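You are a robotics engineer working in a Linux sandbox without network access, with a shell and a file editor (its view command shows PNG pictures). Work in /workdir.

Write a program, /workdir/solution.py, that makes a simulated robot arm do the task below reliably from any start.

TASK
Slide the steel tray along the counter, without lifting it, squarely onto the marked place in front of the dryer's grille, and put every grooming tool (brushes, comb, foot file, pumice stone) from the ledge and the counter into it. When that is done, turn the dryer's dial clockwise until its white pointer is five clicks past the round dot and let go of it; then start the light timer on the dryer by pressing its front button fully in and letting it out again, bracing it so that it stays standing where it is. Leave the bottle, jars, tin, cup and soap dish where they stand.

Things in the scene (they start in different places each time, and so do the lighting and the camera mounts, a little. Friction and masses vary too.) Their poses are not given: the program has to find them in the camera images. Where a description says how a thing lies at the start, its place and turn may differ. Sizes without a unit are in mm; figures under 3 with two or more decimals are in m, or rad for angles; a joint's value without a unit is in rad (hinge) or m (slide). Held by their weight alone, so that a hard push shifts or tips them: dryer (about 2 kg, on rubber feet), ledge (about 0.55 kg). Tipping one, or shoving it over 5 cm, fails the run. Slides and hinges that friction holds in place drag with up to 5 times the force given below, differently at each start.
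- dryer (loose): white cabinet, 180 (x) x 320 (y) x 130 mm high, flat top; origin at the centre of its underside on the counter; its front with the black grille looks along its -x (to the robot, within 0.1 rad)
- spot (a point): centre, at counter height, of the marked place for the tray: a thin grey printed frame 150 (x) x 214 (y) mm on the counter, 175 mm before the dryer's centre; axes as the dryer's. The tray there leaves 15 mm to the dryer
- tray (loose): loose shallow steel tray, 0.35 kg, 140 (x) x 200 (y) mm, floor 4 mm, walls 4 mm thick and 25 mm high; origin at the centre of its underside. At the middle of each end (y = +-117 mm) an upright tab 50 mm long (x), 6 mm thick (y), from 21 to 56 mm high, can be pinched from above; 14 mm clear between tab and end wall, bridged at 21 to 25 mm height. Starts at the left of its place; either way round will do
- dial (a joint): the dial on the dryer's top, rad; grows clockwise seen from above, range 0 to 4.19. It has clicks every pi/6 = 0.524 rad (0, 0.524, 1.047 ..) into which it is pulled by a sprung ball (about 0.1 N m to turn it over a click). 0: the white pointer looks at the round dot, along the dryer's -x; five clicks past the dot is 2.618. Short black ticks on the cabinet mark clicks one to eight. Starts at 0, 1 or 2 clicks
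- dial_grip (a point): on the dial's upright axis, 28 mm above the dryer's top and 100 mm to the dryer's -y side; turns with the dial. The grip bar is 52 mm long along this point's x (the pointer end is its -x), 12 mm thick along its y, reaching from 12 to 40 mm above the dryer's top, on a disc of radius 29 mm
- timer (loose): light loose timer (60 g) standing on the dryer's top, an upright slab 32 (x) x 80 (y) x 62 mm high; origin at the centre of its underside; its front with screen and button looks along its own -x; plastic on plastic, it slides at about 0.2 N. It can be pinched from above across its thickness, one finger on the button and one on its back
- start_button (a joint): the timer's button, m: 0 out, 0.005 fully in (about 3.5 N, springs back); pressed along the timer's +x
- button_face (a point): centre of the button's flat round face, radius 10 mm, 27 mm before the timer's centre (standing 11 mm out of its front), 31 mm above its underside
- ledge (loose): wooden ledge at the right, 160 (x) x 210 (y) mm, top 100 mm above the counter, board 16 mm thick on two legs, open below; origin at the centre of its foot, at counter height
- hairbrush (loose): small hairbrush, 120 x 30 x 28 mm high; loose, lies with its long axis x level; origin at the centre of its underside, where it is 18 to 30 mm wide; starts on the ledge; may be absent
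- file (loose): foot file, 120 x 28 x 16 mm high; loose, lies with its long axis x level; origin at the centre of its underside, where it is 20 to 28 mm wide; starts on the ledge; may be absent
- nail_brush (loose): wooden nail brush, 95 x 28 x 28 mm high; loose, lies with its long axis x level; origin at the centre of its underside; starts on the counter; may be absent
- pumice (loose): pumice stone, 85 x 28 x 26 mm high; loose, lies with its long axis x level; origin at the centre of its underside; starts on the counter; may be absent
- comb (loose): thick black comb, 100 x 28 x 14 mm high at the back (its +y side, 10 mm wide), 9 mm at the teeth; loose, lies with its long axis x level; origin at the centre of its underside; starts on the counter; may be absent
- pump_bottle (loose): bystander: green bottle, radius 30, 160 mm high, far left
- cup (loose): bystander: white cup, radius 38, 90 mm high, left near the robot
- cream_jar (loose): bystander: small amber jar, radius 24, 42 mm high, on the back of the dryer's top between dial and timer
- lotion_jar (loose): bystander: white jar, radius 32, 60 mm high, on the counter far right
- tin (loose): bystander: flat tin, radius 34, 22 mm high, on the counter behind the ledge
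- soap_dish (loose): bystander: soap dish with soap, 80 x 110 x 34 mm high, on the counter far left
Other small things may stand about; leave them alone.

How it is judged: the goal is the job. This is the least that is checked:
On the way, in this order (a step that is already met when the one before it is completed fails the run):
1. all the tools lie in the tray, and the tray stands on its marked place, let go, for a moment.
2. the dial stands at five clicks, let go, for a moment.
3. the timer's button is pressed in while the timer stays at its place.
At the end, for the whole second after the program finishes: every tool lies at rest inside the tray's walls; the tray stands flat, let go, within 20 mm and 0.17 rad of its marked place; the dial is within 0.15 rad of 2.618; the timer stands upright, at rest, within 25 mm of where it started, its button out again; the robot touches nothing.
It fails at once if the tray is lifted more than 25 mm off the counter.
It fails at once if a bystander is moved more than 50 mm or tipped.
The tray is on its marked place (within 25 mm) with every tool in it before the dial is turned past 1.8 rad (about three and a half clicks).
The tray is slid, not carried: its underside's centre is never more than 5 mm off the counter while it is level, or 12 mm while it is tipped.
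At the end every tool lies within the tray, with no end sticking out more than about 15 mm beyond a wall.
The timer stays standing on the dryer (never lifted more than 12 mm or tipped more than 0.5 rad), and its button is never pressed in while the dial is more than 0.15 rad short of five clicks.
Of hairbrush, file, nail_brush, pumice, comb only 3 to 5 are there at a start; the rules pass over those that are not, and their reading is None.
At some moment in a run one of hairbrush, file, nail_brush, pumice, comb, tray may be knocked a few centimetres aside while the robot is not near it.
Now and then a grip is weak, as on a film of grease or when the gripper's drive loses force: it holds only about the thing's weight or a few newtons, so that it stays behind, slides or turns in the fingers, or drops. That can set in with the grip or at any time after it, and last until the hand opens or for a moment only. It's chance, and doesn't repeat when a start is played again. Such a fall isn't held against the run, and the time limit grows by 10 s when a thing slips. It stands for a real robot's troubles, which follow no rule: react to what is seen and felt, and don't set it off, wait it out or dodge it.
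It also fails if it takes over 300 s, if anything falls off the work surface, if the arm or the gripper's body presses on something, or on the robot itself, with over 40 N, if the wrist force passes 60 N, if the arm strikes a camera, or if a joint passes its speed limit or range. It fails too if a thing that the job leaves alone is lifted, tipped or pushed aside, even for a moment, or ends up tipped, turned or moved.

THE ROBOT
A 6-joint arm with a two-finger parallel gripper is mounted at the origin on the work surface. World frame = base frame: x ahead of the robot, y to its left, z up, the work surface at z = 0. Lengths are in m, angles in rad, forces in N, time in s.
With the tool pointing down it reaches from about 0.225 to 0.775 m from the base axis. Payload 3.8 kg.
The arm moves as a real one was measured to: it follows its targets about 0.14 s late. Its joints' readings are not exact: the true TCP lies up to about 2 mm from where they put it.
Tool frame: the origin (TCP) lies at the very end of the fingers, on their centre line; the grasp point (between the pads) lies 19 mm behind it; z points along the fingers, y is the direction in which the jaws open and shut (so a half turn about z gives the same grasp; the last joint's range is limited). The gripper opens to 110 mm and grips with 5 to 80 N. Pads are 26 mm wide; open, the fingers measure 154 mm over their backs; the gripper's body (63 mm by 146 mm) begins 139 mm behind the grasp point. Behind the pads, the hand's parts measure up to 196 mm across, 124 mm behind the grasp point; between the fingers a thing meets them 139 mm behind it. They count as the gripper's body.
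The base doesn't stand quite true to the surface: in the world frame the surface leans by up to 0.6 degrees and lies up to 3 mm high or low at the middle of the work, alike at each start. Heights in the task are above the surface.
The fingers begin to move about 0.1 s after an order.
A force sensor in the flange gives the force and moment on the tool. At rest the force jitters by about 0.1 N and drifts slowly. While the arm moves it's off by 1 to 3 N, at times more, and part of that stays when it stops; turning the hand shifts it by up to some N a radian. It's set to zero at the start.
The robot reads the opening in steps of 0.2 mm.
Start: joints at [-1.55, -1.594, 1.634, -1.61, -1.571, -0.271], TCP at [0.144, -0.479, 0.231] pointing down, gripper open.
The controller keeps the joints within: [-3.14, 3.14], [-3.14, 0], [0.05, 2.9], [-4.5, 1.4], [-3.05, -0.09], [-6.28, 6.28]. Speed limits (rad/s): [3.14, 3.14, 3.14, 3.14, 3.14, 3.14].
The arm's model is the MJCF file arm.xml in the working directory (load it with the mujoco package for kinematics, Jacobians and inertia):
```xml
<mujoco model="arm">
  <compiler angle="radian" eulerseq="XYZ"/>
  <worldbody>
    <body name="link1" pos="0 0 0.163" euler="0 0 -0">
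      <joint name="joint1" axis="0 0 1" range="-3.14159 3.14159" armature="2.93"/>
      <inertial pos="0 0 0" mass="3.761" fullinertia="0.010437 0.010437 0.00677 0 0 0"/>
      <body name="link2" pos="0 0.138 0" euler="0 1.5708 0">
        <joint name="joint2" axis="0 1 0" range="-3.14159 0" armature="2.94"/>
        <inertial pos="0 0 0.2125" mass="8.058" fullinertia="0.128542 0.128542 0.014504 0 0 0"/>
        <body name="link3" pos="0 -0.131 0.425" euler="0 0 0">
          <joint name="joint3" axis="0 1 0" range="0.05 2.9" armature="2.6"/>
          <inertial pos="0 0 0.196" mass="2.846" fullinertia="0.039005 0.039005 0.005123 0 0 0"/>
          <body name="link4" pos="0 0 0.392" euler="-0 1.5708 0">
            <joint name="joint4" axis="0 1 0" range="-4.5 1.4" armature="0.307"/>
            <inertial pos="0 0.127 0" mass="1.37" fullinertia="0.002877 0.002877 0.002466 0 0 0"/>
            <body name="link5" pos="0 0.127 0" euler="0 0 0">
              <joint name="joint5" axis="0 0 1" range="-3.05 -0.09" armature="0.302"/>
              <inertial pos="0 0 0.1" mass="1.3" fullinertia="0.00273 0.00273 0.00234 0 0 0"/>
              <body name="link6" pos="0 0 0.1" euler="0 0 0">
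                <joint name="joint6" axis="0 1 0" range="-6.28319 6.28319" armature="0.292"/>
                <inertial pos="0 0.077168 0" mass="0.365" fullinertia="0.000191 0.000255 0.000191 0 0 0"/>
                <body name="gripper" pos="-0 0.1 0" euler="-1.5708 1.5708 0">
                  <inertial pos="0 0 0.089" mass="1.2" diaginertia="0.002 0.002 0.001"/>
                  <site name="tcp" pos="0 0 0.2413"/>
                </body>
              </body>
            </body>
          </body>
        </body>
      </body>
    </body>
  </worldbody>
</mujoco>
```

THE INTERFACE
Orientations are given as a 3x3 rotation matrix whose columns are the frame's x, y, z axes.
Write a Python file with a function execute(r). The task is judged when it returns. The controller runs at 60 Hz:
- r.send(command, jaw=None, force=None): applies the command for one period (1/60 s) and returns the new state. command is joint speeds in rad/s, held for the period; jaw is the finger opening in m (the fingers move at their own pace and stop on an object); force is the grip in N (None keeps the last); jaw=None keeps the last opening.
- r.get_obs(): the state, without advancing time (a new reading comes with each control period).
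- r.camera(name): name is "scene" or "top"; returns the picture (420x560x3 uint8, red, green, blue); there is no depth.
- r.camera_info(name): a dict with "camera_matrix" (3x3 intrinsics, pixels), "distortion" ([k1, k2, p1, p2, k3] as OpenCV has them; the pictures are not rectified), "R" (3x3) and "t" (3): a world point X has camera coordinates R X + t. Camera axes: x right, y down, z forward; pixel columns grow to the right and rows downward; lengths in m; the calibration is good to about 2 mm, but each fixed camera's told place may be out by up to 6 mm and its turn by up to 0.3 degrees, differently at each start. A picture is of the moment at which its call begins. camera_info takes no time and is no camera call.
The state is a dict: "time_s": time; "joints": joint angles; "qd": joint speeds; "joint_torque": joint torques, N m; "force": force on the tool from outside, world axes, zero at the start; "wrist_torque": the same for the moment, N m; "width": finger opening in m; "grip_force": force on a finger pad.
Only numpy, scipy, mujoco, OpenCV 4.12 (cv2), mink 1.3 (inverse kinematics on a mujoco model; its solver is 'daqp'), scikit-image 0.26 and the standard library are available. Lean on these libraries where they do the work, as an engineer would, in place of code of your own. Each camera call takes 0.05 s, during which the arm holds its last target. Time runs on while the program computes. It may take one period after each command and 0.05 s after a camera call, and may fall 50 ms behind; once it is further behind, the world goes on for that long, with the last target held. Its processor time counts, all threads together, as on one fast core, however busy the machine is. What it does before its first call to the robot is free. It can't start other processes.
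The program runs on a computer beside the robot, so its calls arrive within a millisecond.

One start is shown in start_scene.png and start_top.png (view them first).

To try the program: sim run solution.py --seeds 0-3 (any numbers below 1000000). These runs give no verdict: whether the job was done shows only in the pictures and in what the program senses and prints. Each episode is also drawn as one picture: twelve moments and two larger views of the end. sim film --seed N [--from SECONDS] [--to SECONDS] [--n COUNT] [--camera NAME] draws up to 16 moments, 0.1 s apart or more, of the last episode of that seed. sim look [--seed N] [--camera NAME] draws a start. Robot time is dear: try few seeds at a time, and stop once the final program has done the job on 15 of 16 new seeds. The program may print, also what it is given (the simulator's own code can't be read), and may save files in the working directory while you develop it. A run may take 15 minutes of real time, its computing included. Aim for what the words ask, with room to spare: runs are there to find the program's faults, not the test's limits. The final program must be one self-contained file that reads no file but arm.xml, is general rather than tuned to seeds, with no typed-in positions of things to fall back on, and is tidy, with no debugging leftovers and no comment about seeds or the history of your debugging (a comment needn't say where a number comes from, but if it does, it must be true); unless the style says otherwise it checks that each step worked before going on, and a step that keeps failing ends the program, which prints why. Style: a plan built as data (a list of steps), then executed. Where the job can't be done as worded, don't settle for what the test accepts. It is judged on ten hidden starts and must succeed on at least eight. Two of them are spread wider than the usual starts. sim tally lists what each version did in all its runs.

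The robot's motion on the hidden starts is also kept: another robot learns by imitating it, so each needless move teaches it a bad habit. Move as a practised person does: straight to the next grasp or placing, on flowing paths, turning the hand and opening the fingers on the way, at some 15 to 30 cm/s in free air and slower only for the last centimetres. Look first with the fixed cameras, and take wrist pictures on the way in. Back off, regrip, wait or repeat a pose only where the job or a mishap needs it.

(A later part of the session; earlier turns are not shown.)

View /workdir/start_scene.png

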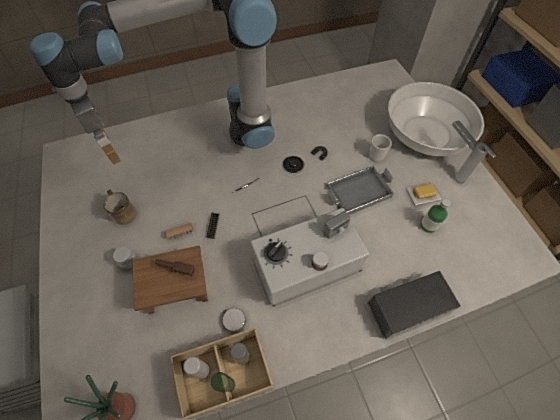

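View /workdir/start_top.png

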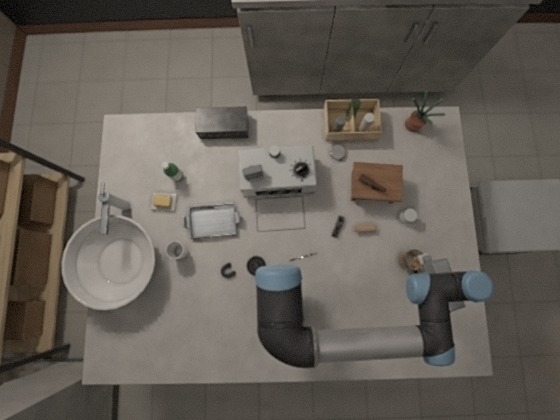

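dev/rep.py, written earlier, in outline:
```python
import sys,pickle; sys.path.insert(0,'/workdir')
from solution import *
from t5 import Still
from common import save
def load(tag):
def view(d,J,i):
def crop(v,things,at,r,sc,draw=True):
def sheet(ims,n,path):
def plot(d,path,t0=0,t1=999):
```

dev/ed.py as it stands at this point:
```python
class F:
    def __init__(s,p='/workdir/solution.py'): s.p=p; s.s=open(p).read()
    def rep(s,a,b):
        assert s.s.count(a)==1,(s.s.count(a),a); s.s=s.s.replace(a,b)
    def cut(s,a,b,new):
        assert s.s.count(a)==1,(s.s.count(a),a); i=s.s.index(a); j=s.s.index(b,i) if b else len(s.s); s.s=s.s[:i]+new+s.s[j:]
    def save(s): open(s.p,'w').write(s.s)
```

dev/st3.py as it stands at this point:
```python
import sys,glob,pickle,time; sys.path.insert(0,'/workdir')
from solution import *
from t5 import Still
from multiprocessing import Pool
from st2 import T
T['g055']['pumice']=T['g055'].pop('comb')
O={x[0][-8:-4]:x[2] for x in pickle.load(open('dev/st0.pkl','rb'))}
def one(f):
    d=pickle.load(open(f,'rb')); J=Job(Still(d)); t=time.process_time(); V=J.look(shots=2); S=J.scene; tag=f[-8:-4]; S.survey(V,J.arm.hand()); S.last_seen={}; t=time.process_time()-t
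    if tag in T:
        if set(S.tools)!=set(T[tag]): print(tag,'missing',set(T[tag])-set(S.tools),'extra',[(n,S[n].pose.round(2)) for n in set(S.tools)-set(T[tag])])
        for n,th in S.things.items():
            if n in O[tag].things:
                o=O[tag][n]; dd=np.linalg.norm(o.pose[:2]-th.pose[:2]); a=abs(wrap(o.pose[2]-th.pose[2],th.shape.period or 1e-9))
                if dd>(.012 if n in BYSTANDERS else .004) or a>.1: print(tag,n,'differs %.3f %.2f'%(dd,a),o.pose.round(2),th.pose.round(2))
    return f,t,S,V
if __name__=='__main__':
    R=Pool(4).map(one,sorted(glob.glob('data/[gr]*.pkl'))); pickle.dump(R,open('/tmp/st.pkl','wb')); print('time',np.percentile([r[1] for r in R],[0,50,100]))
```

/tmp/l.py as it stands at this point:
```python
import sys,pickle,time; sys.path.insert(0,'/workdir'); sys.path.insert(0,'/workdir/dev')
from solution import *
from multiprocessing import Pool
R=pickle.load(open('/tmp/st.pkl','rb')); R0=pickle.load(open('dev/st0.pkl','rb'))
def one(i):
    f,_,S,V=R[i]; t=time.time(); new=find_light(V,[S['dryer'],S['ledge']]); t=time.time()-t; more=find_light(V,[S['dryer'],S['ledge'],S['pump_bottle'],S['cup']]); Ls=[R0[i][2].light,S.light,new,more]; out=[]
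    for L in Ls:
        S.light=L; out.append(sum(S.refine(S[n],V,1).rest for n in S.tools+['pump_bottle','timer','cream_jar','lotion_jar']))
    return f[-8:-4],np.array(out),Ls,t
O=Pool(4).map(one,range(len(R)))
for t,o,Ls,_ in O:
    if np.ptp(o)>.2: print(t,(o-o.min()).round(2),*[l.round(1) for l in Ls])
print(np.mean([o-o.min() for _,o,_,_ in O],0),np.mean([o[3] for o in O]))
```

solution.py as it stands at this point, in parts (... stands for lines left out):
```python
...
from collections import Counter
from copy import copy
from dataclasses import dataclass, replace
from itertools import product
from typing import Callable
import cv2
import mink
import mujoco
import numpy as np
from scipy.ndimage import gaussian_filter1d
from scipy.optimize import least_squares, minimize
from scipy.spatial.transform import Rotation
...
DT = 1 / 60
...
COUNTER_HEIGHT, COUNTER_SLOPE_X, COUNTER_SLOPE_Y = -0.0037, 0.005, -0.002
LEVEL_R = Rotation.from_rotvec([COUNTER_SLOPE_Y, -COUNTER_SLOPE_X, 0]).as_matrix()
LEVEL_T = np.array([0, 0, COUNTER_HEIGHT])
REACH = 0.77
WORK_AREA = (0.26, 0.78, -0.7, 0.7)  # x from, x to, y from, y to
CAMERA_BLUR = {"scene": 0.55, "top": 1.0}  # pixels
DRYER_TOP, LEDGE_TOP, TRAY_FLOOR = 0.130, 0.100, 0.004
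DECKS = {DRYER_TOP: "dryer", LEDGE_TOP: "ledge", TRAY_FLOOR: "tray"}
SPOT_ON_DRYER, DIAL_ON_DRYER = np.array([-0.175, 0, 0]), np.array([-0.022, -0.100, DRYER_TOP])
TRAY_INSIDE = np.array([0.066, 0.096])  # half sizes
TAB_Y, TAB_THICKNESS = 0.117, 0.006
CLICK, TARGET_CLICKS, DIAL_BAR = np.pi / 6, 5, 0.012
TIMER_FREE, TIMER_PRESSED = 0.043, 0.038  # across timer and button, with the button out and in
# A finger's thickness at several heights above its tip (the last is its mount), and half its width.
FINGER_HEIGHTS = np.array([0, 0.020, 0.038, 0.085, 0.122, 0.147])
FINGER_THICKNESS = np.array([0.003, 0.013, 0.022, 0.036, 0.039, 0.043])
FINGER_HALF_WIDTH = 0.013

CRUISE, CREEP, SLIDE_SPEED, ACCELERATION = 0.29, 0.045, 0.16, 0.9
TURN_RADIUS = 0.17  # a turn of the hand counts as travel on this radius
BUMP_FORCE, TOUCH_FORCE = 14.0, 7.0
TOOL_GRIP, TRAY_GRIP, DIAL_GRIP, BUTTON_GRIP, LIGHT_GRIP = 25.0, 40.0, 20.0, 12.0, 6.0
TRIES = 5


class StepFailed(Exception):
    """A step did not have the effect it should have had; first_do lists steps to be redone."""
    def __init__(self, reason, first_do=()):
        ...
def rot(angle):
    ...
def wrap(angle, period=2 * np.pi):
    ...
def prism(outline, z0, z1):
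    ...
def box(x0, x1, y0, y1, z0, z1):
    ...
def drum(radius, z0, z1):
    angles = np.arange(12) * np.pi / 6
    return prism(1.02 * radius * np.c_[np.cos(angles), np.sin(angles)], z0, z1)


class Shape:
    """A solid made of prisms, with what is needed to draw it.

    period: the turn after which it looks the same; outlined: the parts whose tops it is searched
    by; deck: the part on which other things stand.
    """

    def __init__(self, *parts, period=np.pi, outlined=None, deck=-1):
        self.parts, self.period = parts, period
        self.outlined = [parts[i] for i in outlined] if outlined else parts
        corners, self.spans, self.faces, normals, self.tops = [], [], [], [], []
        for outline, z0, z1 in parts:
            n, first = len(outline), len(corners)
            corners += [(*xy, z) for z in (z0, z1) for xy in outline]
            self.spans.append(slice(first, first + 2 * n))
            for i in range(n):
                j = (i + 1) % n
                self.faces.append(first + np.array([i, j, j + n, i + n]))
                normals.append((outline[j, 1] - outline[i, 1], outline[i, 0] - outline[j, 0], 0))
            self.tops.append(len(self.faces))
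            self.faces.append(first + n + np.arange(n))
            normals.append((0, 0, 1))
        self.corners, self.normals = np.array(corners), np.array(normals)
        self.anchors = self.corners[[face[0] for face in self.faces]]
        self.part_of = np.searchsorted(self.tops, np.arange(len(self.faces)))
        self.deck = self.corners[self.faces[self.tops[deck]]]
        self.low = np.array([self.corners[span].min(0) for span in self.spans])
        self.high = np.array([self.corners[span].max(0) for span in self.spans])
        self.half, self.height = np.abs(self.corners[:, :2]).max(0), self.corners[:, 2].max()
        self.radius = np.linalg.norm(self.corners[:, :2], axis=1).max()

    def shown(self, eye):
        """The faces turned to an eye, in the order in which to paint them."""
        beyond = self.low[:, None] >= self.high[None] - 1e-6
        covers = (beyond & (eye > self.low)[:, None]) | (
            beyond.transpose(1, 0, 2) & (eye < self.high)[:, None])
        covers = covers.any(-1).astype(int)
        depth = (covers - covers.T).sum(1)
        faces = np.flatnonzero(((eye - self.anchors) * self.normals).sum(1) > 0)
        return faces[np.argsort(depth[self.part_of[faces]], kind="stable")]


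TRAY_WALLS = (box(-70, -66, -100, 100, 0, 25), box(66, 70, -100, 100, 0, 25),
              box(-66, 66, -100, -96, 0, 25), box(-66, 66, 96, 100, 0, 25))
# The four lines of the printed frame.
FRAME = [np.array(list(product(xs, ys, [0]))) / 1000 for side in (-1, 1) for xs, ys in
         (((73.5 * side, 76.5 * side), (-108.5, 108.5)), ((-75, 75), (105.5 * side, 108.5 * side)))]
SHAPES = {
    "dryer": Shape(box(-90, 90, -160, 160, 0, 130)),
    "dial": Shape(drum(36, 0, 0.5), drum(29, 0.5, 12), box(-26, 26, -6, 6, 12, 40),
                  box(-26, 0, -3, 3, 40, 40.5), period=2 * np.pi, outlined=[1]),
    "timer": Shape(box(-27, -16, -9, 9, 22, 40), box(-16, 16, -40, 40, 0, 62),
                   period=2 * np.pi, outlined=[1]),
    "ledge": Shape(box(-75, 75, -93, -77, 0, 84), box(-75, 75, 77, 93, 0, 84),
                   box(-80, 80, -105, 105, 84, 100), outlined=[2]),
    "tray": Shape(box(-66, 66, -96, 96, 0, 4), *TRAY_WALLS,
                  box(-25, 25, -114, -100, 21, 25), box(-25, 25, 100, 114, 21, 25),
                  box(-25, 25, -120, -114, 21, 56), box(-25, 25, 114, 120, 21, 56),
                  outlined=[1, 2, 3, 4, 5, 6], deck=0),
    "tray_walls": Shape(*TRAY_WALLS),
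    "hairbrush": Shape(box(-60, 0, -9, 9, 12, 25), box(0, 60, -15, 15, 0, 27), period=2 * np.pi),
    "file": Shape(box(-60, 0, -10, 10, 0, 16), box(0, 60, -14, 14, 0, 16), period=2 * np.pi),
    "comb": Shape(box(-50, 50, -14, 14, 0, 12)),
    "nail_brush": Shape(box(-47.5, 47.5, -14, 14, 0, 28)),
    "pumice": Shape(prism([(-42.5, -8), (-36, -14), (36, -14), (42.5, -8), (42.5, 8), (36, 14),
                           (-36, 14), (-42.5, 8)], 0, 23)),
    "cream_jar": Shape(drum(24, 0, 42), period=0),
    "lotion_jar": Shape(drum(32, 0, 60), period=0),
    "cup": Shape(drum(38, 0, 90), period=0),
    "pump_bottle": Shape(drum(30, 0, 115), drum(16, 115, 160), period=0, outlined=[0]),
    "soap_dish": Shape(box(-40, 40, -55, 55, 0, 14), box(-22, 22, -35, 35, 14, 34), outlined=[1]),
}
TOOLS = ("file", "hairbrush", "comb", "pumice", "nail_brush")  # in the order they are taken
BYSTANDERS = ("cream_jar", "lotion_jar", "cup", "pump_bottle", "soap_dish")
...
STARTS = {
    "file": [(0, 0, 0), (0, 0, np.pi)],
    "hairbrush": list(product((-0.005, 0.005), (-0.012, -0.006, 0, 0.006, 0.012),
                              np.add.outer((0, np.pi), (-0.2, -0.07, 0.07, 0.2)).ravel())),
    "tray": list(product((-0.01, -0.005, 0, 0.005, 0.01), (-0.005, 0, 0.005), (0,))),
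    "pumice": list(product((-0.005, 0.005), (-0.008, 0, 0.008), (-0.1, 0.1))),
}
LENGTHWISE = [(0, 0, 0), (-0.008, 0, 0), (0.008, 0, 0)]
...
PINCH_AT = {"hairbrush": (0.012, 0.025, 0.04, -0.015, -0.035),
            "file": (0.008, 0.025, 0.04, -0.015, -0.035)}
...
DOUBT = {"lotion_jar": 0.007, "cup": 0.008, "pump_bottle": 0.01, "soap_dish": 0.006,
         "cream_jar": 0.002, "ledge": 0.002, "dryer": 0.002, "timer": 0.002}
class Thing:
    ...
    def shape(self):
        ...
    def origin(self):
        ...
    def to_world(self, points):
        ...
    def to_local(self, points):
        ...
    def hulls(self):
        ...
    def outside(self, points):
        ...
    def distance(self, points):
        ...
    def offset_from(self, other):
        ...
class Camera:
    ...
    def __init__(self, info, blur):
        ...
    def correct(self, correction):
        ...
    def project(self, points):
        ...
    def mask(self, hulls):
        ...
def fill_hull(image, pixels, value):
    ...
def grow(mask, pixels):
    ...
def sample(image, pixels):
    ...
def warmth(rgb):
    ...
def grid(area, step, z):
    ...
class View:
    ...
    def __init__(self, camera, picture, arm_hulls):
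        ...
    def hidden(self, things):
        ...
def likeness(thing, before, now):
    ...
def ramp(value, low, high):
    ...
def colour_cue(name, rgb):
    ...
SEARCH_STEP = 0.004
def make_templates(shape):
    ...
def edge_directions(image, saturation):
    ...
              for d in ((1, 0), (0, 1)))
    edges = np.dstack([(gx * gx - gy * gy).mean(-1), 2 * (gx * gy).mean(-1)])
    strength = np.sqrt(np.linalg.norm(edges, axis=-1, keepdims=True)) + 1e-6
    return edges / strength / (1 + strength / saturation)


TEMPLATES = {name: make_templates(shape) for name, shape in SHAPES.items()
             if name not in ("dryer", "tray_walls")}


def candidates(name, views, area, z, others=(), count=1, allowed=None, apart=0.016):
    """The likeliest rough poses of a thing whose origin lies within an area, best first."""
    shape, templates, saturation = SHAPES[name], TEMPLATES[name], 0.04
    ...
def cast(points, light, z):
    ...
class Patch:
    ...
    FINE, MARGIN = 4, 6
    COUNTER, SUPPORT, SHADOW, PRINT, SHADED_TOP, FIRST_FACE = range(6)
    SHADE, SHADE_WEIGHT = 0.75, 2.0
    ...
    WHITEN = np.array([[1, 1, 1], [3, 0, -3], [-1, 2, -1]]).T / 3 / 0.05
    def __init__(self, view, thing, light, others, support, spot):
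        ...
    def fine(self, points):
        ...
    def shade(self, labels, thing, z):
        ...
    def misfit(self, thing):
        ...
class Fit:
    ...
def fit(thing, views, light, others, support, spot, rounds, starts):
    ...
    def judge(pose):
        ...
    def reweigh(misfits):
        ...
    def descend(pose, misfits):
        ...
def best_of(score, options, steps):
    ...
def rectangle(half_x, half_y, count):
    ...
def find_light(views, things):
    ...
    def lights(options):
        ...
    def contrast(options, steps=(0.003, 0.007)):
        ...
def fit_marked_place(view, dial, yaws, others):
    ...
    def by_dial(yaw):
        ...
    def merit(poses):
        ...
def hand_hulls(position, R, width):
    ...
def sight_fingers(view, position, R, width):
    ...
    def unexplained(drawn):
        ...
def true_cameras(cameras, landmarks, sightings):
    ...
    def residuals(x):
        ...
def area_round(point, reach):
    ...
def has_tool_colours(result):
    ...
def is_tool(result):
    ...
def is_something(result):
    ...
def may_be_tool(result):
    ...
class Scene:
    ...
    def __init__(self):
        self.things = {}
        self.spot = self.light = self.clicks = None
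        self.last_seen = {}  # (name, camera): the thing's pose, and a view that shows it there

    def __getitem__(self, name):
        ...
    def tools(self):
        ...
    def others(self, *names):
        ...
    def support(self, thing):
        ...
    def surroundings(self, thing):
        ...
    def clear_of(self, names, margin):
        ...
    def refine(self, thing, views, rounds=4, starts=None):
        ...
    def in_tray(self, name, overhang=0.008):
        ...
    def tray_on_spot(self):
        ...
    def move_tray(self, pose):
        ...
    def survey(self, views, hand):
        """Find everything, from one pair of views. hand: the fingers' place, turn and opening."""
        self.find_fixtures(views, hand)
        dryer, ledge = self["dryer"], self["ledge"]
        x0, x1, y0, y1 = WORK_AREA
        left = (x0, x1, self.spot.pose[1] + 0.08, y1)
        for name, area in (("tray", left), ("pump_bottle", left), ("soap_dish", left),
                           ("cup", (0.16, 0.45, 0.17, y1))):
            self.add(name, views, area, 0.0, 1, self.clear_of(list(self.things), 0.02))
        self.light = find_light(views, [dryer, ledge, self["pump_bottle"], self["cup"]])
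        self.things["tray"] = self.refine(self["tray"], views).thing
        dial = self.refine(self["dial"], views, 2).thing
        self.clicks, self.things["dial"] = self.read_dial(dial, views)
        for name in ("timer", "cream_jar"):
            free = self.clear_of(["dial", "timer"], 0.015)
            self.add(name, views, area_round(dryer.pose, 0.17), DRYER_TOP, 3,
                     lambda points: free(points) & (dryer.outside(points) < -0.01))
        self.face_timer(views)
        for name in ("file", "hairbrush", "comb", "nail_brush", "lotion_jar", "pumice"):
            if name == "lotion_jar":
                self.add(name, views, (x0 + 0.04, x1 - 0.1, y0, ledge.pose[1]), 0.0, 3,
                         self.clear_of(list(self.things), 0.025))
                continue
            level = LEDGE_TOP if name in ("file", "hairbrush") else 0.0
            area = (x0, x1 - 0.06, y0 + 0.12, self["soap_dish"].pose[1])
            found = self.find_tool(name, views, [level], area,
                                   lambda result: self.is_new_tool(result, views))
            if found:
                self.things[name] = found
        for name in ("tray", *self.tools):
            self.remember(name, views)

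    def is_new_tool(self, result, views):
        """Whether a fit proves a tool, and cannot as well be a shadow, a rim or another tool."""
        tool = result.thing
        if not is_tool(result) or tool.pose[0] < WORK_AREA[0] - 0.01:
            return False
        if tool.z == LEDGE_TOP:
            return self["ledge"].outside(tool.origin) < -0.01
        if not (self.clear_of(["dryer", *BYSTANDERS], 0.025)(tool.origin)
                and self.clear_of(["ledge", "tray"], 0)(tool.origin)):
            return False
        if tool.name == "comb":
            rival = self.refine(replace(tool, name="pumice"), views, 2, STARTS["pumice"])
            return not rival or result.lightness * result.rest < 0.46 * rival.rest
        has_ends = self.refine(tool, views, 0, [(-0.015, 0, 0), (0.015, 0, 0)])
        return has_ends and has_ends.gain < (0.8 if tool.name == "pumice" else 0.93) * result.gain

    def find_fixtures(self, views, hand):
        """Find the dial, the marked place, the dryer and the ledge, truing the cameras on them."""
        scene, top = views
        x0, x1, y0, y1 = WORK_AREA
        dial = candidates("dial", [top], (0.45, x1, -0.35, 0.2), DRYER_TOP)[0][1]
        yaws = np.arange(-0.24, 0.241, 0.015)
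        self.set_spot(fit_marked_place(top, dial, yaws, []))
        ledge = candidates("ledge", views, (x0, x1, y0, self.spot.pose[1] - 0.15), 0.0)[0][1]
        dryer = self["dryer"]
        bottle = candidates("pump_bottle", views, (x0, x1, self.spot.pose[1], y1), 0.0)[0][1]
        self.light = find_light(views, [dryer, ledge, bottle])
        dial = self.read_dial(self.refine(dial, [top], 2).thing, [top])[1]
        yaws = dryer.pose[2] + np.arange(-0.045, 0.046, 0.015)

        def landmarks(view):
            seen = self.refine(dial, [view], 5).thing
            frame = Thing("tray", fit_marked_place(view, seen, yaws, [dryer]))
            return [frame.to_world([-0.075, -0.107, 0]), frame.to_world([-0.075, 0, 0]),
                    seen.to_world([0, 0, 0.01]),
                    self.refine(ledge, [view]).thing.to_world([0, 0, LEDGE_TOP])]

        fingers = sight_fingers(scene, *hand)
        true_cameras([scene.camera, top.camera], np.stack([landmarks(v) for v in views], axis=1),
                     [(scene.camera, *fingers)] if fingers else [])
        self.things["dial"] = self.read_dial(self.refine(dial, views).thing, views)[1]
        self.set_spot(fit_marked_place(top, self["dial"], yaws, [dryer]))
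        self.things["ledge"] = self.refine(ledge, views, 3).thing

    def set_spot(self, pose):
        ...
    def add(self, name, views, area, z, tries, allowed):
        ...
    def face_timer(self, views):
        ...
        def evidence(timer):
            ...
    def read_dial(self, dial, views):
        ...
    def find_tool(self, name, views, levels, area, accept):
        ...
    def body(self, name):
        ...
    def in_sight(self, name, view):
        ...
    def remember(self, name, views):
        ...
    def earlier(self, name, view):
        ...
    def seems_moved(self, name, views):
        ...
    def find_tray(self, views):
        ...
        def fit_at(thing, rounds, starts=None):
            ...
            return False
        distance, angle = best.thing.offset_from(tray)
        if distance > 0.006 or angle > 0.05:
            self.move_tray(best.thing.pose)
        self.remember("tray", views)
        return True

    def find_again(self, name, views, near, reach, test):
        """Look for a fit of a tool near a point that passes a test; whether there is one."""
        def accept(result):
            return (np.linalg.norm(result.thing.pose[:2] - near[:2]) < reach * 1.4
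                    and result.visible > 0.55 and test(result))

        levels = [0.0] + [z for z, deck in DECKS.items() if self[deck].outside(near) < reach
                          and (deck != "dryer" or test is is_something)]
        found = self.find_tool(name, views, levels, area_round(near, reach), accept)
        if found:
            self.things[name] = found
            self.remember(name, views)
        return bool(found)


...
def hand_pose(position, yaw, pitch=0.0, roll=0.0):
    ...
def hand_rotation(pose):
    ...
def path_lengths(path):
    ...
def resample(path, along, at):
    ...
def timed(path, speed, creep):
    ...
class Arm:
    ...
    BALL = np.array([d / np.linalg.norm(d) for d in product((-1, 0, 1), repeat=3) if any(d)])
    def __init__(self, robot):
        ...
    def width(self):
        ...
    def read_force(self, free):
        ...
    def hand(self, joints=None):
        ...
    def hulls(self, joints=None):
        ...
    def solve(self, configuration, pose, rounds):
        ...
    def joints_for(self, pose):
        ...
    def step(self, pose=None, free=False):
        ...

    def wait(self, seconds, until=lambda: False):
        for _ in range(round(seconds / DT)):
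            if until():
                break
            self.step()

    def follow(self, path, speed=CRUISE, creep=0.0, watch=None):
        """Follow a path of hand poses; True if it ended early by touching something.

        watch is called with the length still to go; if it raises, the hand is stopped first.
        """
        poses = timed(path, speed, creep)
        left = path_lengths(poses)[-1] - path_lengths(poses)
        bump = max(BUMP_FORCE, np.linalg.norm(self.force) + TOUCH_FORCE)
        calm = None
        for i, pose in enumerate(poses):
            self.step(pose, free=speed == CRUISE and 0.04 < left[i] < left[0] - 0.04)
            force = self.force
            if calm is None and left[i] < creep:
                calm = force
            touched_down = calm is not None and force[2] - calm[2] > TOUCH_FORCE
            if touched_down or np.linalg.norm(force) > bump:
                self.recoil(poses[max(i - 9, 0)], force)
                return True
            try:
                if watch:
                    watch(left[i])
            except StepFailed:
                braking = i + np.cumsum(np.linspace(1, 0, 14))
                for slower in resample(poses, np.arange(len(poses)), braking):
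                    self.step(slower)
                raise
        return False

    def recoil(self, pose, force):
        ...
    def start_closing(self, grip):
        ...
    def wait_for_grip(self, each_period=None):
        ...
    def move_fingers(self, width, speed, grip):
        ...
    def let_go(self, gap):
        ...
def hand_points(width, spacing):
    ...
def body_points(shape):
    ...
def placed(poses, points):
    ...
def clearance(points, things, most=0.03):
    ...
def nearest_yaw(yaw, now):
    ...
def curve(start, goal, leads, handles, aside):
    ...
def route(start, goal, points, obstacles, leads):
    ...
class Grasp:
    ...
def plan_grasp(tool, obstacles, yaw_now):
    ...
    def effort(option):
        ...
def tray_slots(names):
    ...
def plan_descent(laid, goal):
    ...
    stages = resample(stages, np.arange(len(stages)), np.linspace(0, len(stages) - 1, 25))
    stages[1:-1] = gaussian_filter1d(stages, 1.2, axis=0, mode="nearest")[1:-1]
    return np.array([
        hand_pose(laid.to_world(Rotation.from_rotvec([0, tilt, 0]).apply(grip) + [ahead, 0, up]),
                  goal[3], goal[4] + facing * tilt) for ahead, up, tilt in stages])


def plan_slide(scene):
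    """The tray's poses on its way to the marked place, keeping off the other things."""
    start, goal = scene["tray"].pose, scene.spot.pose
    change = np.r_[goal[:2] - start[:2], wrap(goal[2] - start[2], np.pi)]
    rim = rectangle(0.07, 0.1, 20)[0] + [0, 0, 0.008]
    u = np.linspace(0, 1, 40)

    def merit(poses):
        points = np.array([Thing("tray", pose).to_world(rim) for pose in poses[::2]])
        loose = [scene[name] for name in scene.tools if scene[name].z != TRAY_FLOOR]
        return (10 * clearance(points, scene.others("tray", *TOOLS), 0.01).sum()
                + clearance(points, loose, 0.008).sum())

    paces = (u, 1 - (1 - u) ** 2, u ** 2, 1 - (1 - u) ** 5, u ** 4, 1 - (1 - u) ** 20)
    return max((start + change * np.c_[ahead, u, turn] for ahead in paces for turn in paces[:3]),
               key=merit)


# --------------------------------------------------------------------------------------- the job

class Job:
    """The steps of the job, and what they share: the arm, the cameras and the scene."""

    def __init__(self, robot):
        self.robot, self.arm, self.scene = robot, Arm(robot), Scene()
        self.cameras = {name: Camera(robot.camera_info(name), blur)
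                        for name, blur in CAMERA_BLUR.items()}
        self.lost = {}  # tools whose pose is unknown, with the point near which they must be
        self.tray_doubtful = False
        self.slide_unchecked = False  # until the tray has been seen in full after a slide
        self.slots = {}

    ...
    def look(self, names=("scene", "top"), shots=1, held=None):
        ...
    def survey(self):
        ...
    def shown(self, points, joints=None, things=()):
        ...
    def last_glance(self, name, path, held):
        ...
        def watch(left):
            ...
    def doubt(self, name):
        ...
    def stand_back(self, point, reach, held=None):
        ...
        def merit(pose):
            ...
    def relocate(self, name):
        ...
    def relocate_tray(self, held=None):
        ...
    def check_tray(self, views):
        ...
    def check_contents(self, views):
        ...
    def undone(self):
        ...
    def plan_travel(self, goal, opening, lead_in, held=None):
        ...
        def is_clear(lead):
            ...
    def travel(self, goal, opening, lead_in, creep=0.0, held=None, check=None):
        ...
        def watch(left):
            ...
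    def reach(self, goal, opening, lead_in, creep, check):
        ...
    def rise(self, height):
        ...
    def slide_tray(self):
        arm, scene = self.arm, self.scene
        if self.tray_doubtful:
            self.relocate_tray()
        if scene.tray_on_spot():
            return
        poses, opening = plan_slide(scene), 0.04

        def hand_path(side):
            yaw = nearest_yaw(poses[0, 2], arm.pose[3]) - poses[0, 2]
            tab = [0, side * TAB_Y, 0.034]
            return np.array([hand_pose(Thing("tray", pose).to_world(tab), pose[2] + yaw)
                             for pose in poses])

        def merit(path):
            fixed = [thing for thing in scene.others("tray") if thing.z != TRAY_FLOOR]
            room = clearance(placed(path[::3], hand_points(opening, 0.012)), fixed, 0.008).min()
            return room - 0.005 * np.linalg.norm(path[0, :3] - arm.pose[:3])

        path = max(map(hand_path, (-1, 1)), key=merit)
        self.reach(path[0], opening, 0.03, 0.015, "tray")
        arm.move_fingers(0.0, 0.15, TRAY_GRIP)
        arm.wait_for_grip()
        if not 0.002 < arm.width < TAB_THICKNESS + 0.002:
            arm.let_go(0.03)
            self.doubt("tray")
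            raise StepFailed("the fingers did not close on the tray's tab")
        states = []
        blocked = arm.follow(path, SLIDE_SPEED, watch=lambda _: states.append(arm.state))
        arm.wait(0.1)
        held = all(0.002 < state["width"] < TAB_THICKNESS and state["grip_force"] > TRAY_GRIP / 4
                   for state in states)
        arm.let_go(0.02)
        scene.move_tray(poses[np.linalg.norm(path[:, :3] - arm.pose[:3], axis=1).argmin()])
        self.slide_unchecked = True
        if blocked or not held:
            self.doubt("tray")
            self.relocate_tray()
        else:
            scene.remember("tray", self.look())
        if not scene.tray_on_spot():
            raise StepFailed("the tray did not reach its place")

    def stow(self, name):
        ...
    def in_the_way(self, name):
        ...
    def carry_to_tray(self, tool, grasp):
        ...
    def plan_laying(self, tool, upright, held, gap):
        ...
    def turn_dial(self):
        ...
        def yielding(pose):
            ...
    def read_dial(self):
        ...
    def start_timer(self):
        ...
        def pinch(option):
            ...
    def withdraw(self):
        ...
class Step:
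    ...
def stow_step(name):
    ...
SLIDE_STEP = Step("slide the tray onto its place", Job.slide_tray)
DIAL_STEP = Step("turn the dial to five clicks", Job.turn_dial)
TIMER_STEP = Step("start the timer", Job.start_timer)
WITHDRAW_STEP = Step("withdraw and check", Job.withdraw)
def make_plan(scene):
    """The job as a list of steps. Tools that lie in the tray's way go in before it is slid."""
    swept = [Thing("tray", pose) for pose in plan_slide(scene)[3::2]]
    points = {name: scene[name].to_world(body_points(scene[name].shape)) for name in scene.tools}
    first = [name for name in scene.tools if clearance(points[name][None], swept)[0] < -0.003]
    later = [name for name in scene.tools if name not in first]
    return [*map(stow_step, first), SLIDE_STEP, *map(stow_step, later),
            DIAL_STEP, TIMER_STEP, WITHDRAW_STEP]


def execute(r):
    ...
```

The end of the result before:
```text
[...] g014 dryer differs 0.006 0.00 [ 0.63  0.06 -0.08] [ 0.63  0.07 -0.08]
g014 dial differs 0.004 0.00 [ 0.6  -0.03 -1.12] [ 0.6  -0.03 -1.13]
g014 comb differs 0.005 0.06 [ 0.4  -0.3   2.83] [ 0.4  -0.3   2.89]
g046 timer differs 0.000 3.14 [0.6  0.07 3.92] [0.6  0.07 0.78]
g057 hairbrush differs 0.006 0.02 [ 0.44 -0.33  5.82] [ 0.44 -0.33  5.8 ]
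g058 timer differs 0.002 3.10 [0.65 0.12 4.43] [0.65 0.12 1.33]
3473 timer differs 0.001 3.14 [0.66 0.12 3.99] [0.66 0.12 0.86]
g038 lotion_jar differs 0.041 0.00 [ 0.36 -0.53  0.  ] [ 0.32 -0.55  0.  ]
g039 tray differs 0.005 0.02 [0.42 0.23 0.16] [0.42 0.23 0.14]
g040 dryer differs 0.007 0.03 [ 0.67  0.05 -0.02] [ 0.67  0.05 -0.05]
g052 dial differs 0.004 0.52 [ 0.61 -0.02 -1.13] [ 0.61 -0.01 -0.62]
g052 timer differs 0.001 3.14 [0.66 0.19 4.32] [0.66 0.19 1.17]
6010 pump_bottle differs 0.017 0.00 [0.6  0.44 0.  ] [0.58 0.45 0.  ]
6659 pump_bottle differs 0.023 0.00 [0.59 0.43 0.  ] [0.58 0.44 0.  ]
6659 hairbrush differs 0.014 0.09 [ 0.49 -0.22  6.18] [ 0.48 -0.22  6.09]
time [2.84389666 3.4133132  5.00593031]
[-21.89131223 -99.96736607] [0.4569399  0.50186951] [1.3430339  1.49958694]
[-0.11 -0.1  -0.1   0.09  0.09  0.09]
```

```bash
cd /workdir && export OPENBLAS_NUM_THREADS=1 OMP_NUM_THREADS=1; cat > dev/why.py <<'E'
import sys,pickle; sys.path.insert(0,'/workdir')
from rep import *
R={x[0][-8:-4]:x for x in pickle.load(open('/tmp/st.pkl','rb'))}; tag,n=sys.argv[1:3]
_,_,S,V=R[tag]; S.things.pop(n,None); ims=[]
def acc(r):
    e=S.refine(r.thing,V,0,[(-.015,0,0),(.015,0,0)]); a=S.is_new_tool(r,V)
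    print(r.thing.pose.round(3),'sh %.2f g %d rest %.2f vis %.2f l %.2f ends %.2f'%(r.share,r.gain,r.rest,r.visible,r.lightness,e.gain/r.gain),r.colours.mean(1),warmth(r.colours),is_tool(r),a)
    ims.extend(crop(v,[r.thing],r.thing.origin,24,10) for v in V); return a
S.find_tool(n,V,[.1 if n in('file','hairbrush') else 0.],(.26,.72,-.58,S['soap_dish'].pose[1]),acc)
if ims: sheet(ims,4,'/tmp/c.png')
E
python dev/why.py g017 pumice; python - <<'E'
import sys,pickle; sys.path.insert(0,'/workdir')
from solution import *
from multiprocessing import Pool
R=pickle.load(open('/tmp/st.pkl','rb'))
print([x[2]['pumice'].pose for x in pickle.load(open('dev/st0.pkl','rb')) if 'g017' in x[0]])
for n in('pumice','nail_brush'):
  o=[]
  for f,_,S,V in R:
    if n in S.things:
        r=S.refine(S[n],V,0); e=S.refine(S[n],V,0,[(-.015,0,0),(.015,0,0)]); o.append((round(e.gain/r.gain,2),f[-8:-4]))
  print(n,sorted(o)[-6:])
E
```

View /tmp/c.png

```text
[ 0.42  -0.476  0.553] sh 0.67 g 1369 rest 0.56 vis 1.00 l 0.67 ends 0.82 [0.71881948] [0.01661614] True False
[array([ 0.42004559, -0.47453932,  0.55610597])]
pumice [(np.float64(0.77), 'g064'), (np.float64(0.78), 'g032'), (np.float64(0.78), 'g055'), (np.float64(0.78), 'g063'), (np.float64(0.79), 'g033'), (np.float64(0.8), 'g005')]
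nail_brush [(np.float64(0.83), 'g071'), (np.float64(0.84), 'g054'), (np.float64(0.85), '4347'), (np.float64(0.85), 'g060'), (np.float64(0.86), '6659'), (np.float64(0.86), 'g003')]
```

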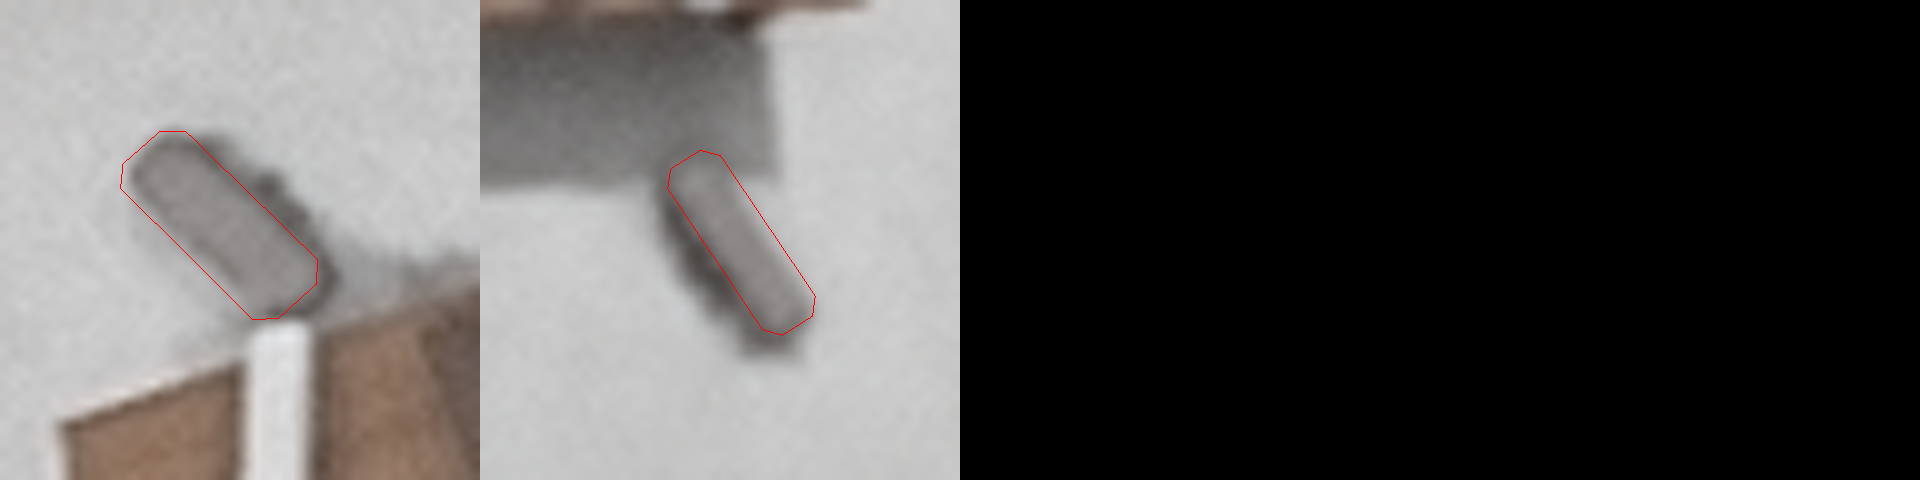

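```bash
cd /workdir && export OPENBLAS_NUM_THREADS=1 OMP_NUM_THREADS=1; cd dev; cat > e16.py <<'E'
from ed import F
f=F()
R=f.rep
f.cut('''        has_ends = self.refine''','''    def find_fixtures''','''        if tool.name == "pumice":  # unlike a streak of shadow, it has two ends
            shifted = self.refine(tool, views, 0, [(-0.015, 0, 0), (0.015, 0, 0)])
            return bool(shifted) and result.share + 1 - shifted.gain / result.gain > 0.62
        return True

''')
f.cut('''def plan_slide(scene):''','''# --------------------------------------------------------------------------------------- the job''','''def plan_slide(scene, margin=0.012):
    """The tray's poses on its way to the marked place: the straightest of a family of Bezier
    curves that keeps a margin to the things that must stay put, and if it can to the tools."""
    start, goal = scene["tray"].pose, scene.spot.pose
    change = np.r_[goal[:2] - start[:2], wrap(goal[2] - start[2], np.pi)]
    rim = np.vstack([rectangle(0.07, 0.1, 14)[0] + [0, 0, 0.008], SHAPES["tray"].corners])
    fixed = scene.others("tray", *TOOLS)
    loose = [scene[name] for name in scene.tools if scene[name].z != TRAY_FLOOR]
    u = np.linspace(0, 1, 60)[:, None]

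    def curve_for(option):
        early, swerve_out, swerve_in, turn = option
        first = change * [1 / 3, early, turn] + [swerve_out, 0, 0]
        second = change * [2 / 3, 2 / 3, min(2 * turn, 1)] + [swerve_in, 0, 0]
        return start + 3 * u * (1 - u) * ((1 - u) * first + u * second) + u ** 3 * change

    def detour(option):
        early, swerve_out, swerve_in, turn = option
        return abs(swerve_out) + abs(swerve_in) + 0.06 * abs(early - 1 / 3) + 0.02 * abs(turn - 1 / 3)

    best, best_cost = None, np.inf
    for option in sorted(product((1 / 3, 0.1, 0), (0, -0.02, 0.02, -0.045, 0.045, -0.08, -0.13),
                                 (0, -0.02, -0.05), (1 / 3, 1, 0)), key=detour):
        if detour(option) >= best_cost:
            break
        poses = curve_for(option)
        points = np.array([Thing("tray", pose).to_world(rim) for pose in poses[::3]])
        room = clearance(points, fixed, margin)
        from_ends = np.linalg.norm(poses[::3, None, :2] - [start[:2], goal[:2]], axis=-1)
        wanted = np.minimum(margin, (room[[0, -1]] + 0.1 * from_ends).min(1))
        cost = (detour(option) + 30 * np.maximum(wanted - room - 0.001, 0).sum()
                + 0.5 * (0.006 - clearance(points, loose, 0.006)).sum())
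        if cost < best_cost:
            best, best_cost = poses, cost
    return best


''')
R("        poses, opening = plan_slide(scene), 0.04\n","        poses, opening = plan_slide(scene, self.slide_margin), 0.04\n")
R("def plan_slide(scene, margin=0.012):","def plan_slide(scene, margin):")
R("plan_slide(scene)[3::2]","plan_slide(scene, SLIDE_MARGIN)[4::3]")
R("TRIES = 5\n","SLIDE_MARGIN = 0.012  # between the sliding tray and what must stay put\nTRIES = 5\n")
R('''        self.slots = {}
''','''        self.slide_margin = SLIDE_MARGIN
        self.slots = {}
''')
R('''        if blocked or not held:
''','''        if blocked:
            self.slide_margin += SLIDE_MARGIN
        if blocked or not held:
''')
R("blocked = arm.follow(path, SLIDE_SPEED, watch=lambda _: states.append(arm.state))","""blocked = arm.follow(path, SLIDE_SPEED, watch=lambda _: states.append(arm.state),
                             most_drag=SLIDE_DRAG)""")
R("BUMP_FORCE, TOUCH_FORCE = 14.0, 7.0","BUMP_FORCE, TOUCH_FORCE, SLIDE_DRAG = 14.0, 7.0, 6.5")
R("creep=0.0, watch=None):","creep=0.0, watch=None, most_drag=np.inf):")
R('''if it raises, the hand is stopped first.
''','''if it raises, the hand is stopped first.
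        most_drag: the level force that counts as a touch if it lasts.
''')
R('''        calm = None
''','''        calm, rest, drag = None, self.force[:2], np.zeros(2)
''')
R('''            if touched_down or np.linalg.norm(force) > bump:
''','''            drag += (force[:2] - rest - drag) / 4
            if touched_down or np.linalg.norm(force) > bump or np.linalg.norm(drag) > most_drag:
''')
R('''            return (np.linalg.norm(result.thing.pose[:2] - near[:2]) < reach * 1.4
                    and result.visible > 0.55 and test(result))
''','''            return (np.linalg.norm(result.thing.pose[:2] - near[:2]) < reach * 1.4
                    and result.visible > 0.55 and test(result)
                    and not self.is_scenery(result.thing, views))
''')
R('''    def find_again(self''','''    def is_scenery(self, tool, views):
        """Whether a place looks as it did at first, when the tool lay elsewhere."""
        if tool.offset_from(self.first_places[tool.name])[0] < 0.02:
            return False
        matches = [likeness(tool, first, view) for first, view in zip(self.first_views, views)]
        return min((match for match in matches if match is not None), default=0) > 0.75

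    def find_again(self''')
R('''        for name in ("tray", *self.tools):
''','''        self.first_views, self.first_places = views, dict(self.things)
        for name in ("tray", *self.tools):
''')
R('''        self.spot = self.light = self.clicks = None
''','''        self.spot = self.light = self.clicks = self.first_views = self.first_places = None
''')
f.save()
E
python e16.py; cd ..; python dev/st3.py | grep -v differs; cat > /tmp/sl.py <<'E'
import sys,pickle,time; sys.path.insert(0,'/workdir'); sys.path.insert(0,'/workdir/dev')
from rep import *
for tag in '2541 8228 3229 6659 6010 4347 9569 5907 4623 3473 5460'.split():
    d,J=load(tag); L=[l for l in d['L']]; on=np.array([l[0]['grip_force']>35 and l[0]['width']<.006 for l in L]); i=np.argmax(on)+4; j=i+np.argmin(on[i:])
    F=np.array([l[0]['force'][:2] for l in L[i:j]]); dr=np.zeros(2); m=0
    for x in F: dr+=(x-F[0]-dr)/4; m=max(m,np.linalg.norm(dr))
    print(tag,'%.1f'%m,end=' | ')
print()
R=pickle.load(open('/tmp/st.pkl','rb')); ims=[]
rim=np.vstack([rectangle(.07,.1,60)[0]+[0,0,.008],SHAPES['tray'].corners])
for f,_,S,V in R:
    t=time.time(); P=plan_slide(S,.012); t=time.time()-t; pts=np.array([Thing('tray',p).to_world(rim) for p in P])
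    a=clearance(pts,S.others('tray',*TOOLS)); b=clearance(pts,[S[n] for n in S.tools]); ln=np.linalg.norm(np.diff(P[:,:2],axis=0),axis=1).sum()/np.linalg.norm(P[-1,:2]-P[0,:2])
    if a.min()<.009 or b.min()<.004 or ln>1.01 or t>.15:
        print(f[-8:-4],'fixed %.3f (start %.3f) tools %.3f (start %.3f) len %.2f t %.2f'%(a.min(),a[0],b.min(),b[0],ln,t),make_plan(S)[0].label)
        ims.append(crop(V[1],[Thing('tray_walls',p) for p in P[::12]]+[Thing('tray_walls',P[-1]),S['dryer']]+[S[n] for n in S.tools],np.array([.46,.17,0]),65,3))
sheet(ims[:15],5,'/tmp/c.png')
E
python /tmp/sl.py
```

View /tmp/c.png

```text
time [2.83585613 3.24615575 4.44965724]
2541 2.7 | 8228 3.1 | 3229 2.3 | 6659 1.9 | 6010 3.3 | 4347 2.5 | 9569 2.6 | 5907 2.8 | 4623 3.3 | 3473 2.7 | 5460 6.1 | 
g001 fixed 0.013 (start 0.030) tools -0.006 (start 0.018) len 1.00 t 0.01 slide the tray onto its place
g005 fixed 0.012 (start 0.012) tools 0.003 (start 0.006) len 1.00 t 0.00 slide the tray onto its place
g033 fixed -0.004 (start -0.000) tools 0.030 (start 0.030) len 1.02 t 0.06 slide the tray onto its place
g036 fixed 0.013 (start 0.030) tools -0.004 (start 0.030) len 1.00 t 0.05 slide the tray onto its place
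g046 fixed -0.003 (start 0.010) tools 0.030 (start 0.030) len 1.01 t 0.27 slide the tray onto its place
g048 fixed 0.013 (start 0.021) tools -0.008 (start 0.028) len 1.00 t 0.09 slide the tray onto its place
g052 fixed 0.008 (start 0.008) tools 0.030 (start 0.030) len 1.00 t 0.00 slide the tray onto its place
g054 fixed 0.011 (start 0.024) tools -0.004 (start 0.020) len 1.00 t 0.09 slide the tray onto its place
g061 fixed 0.013 (start 0.030) tools -0.003 (start 0.001) len 1.00 t 0.01 slide the tray onto its place
g063 fixed 0.009 (start 0.009) tools 0.030 (start 0.030) len 1.00 t 0.01 slide the tray onto its place
g065 fixed 0.013 (start 0.030) tools -0.000 (start 0.009) len 1.00 t 0.00 slide the tray onto its place
g069 fixed 0.013 (start 0.030) tools -0.004 (start 0.002) len 1.00 t 0.01 slide the tray onto its place
5460 fixed 0.008 (start 0.008) tools 0.030 (start 0.030) len 1.03 t 0.13 slide the tray onto its place
5740 fixed 0.013 (start 0.030) tools -0.007 (start 0.017) len 1.00 t 0.01 slide the tray onto its place
6659 fixed 0.013 (start 0.024) tools -0.005 (start 0.004) len 1.00 t 0.00 slide the tray onto its place
```

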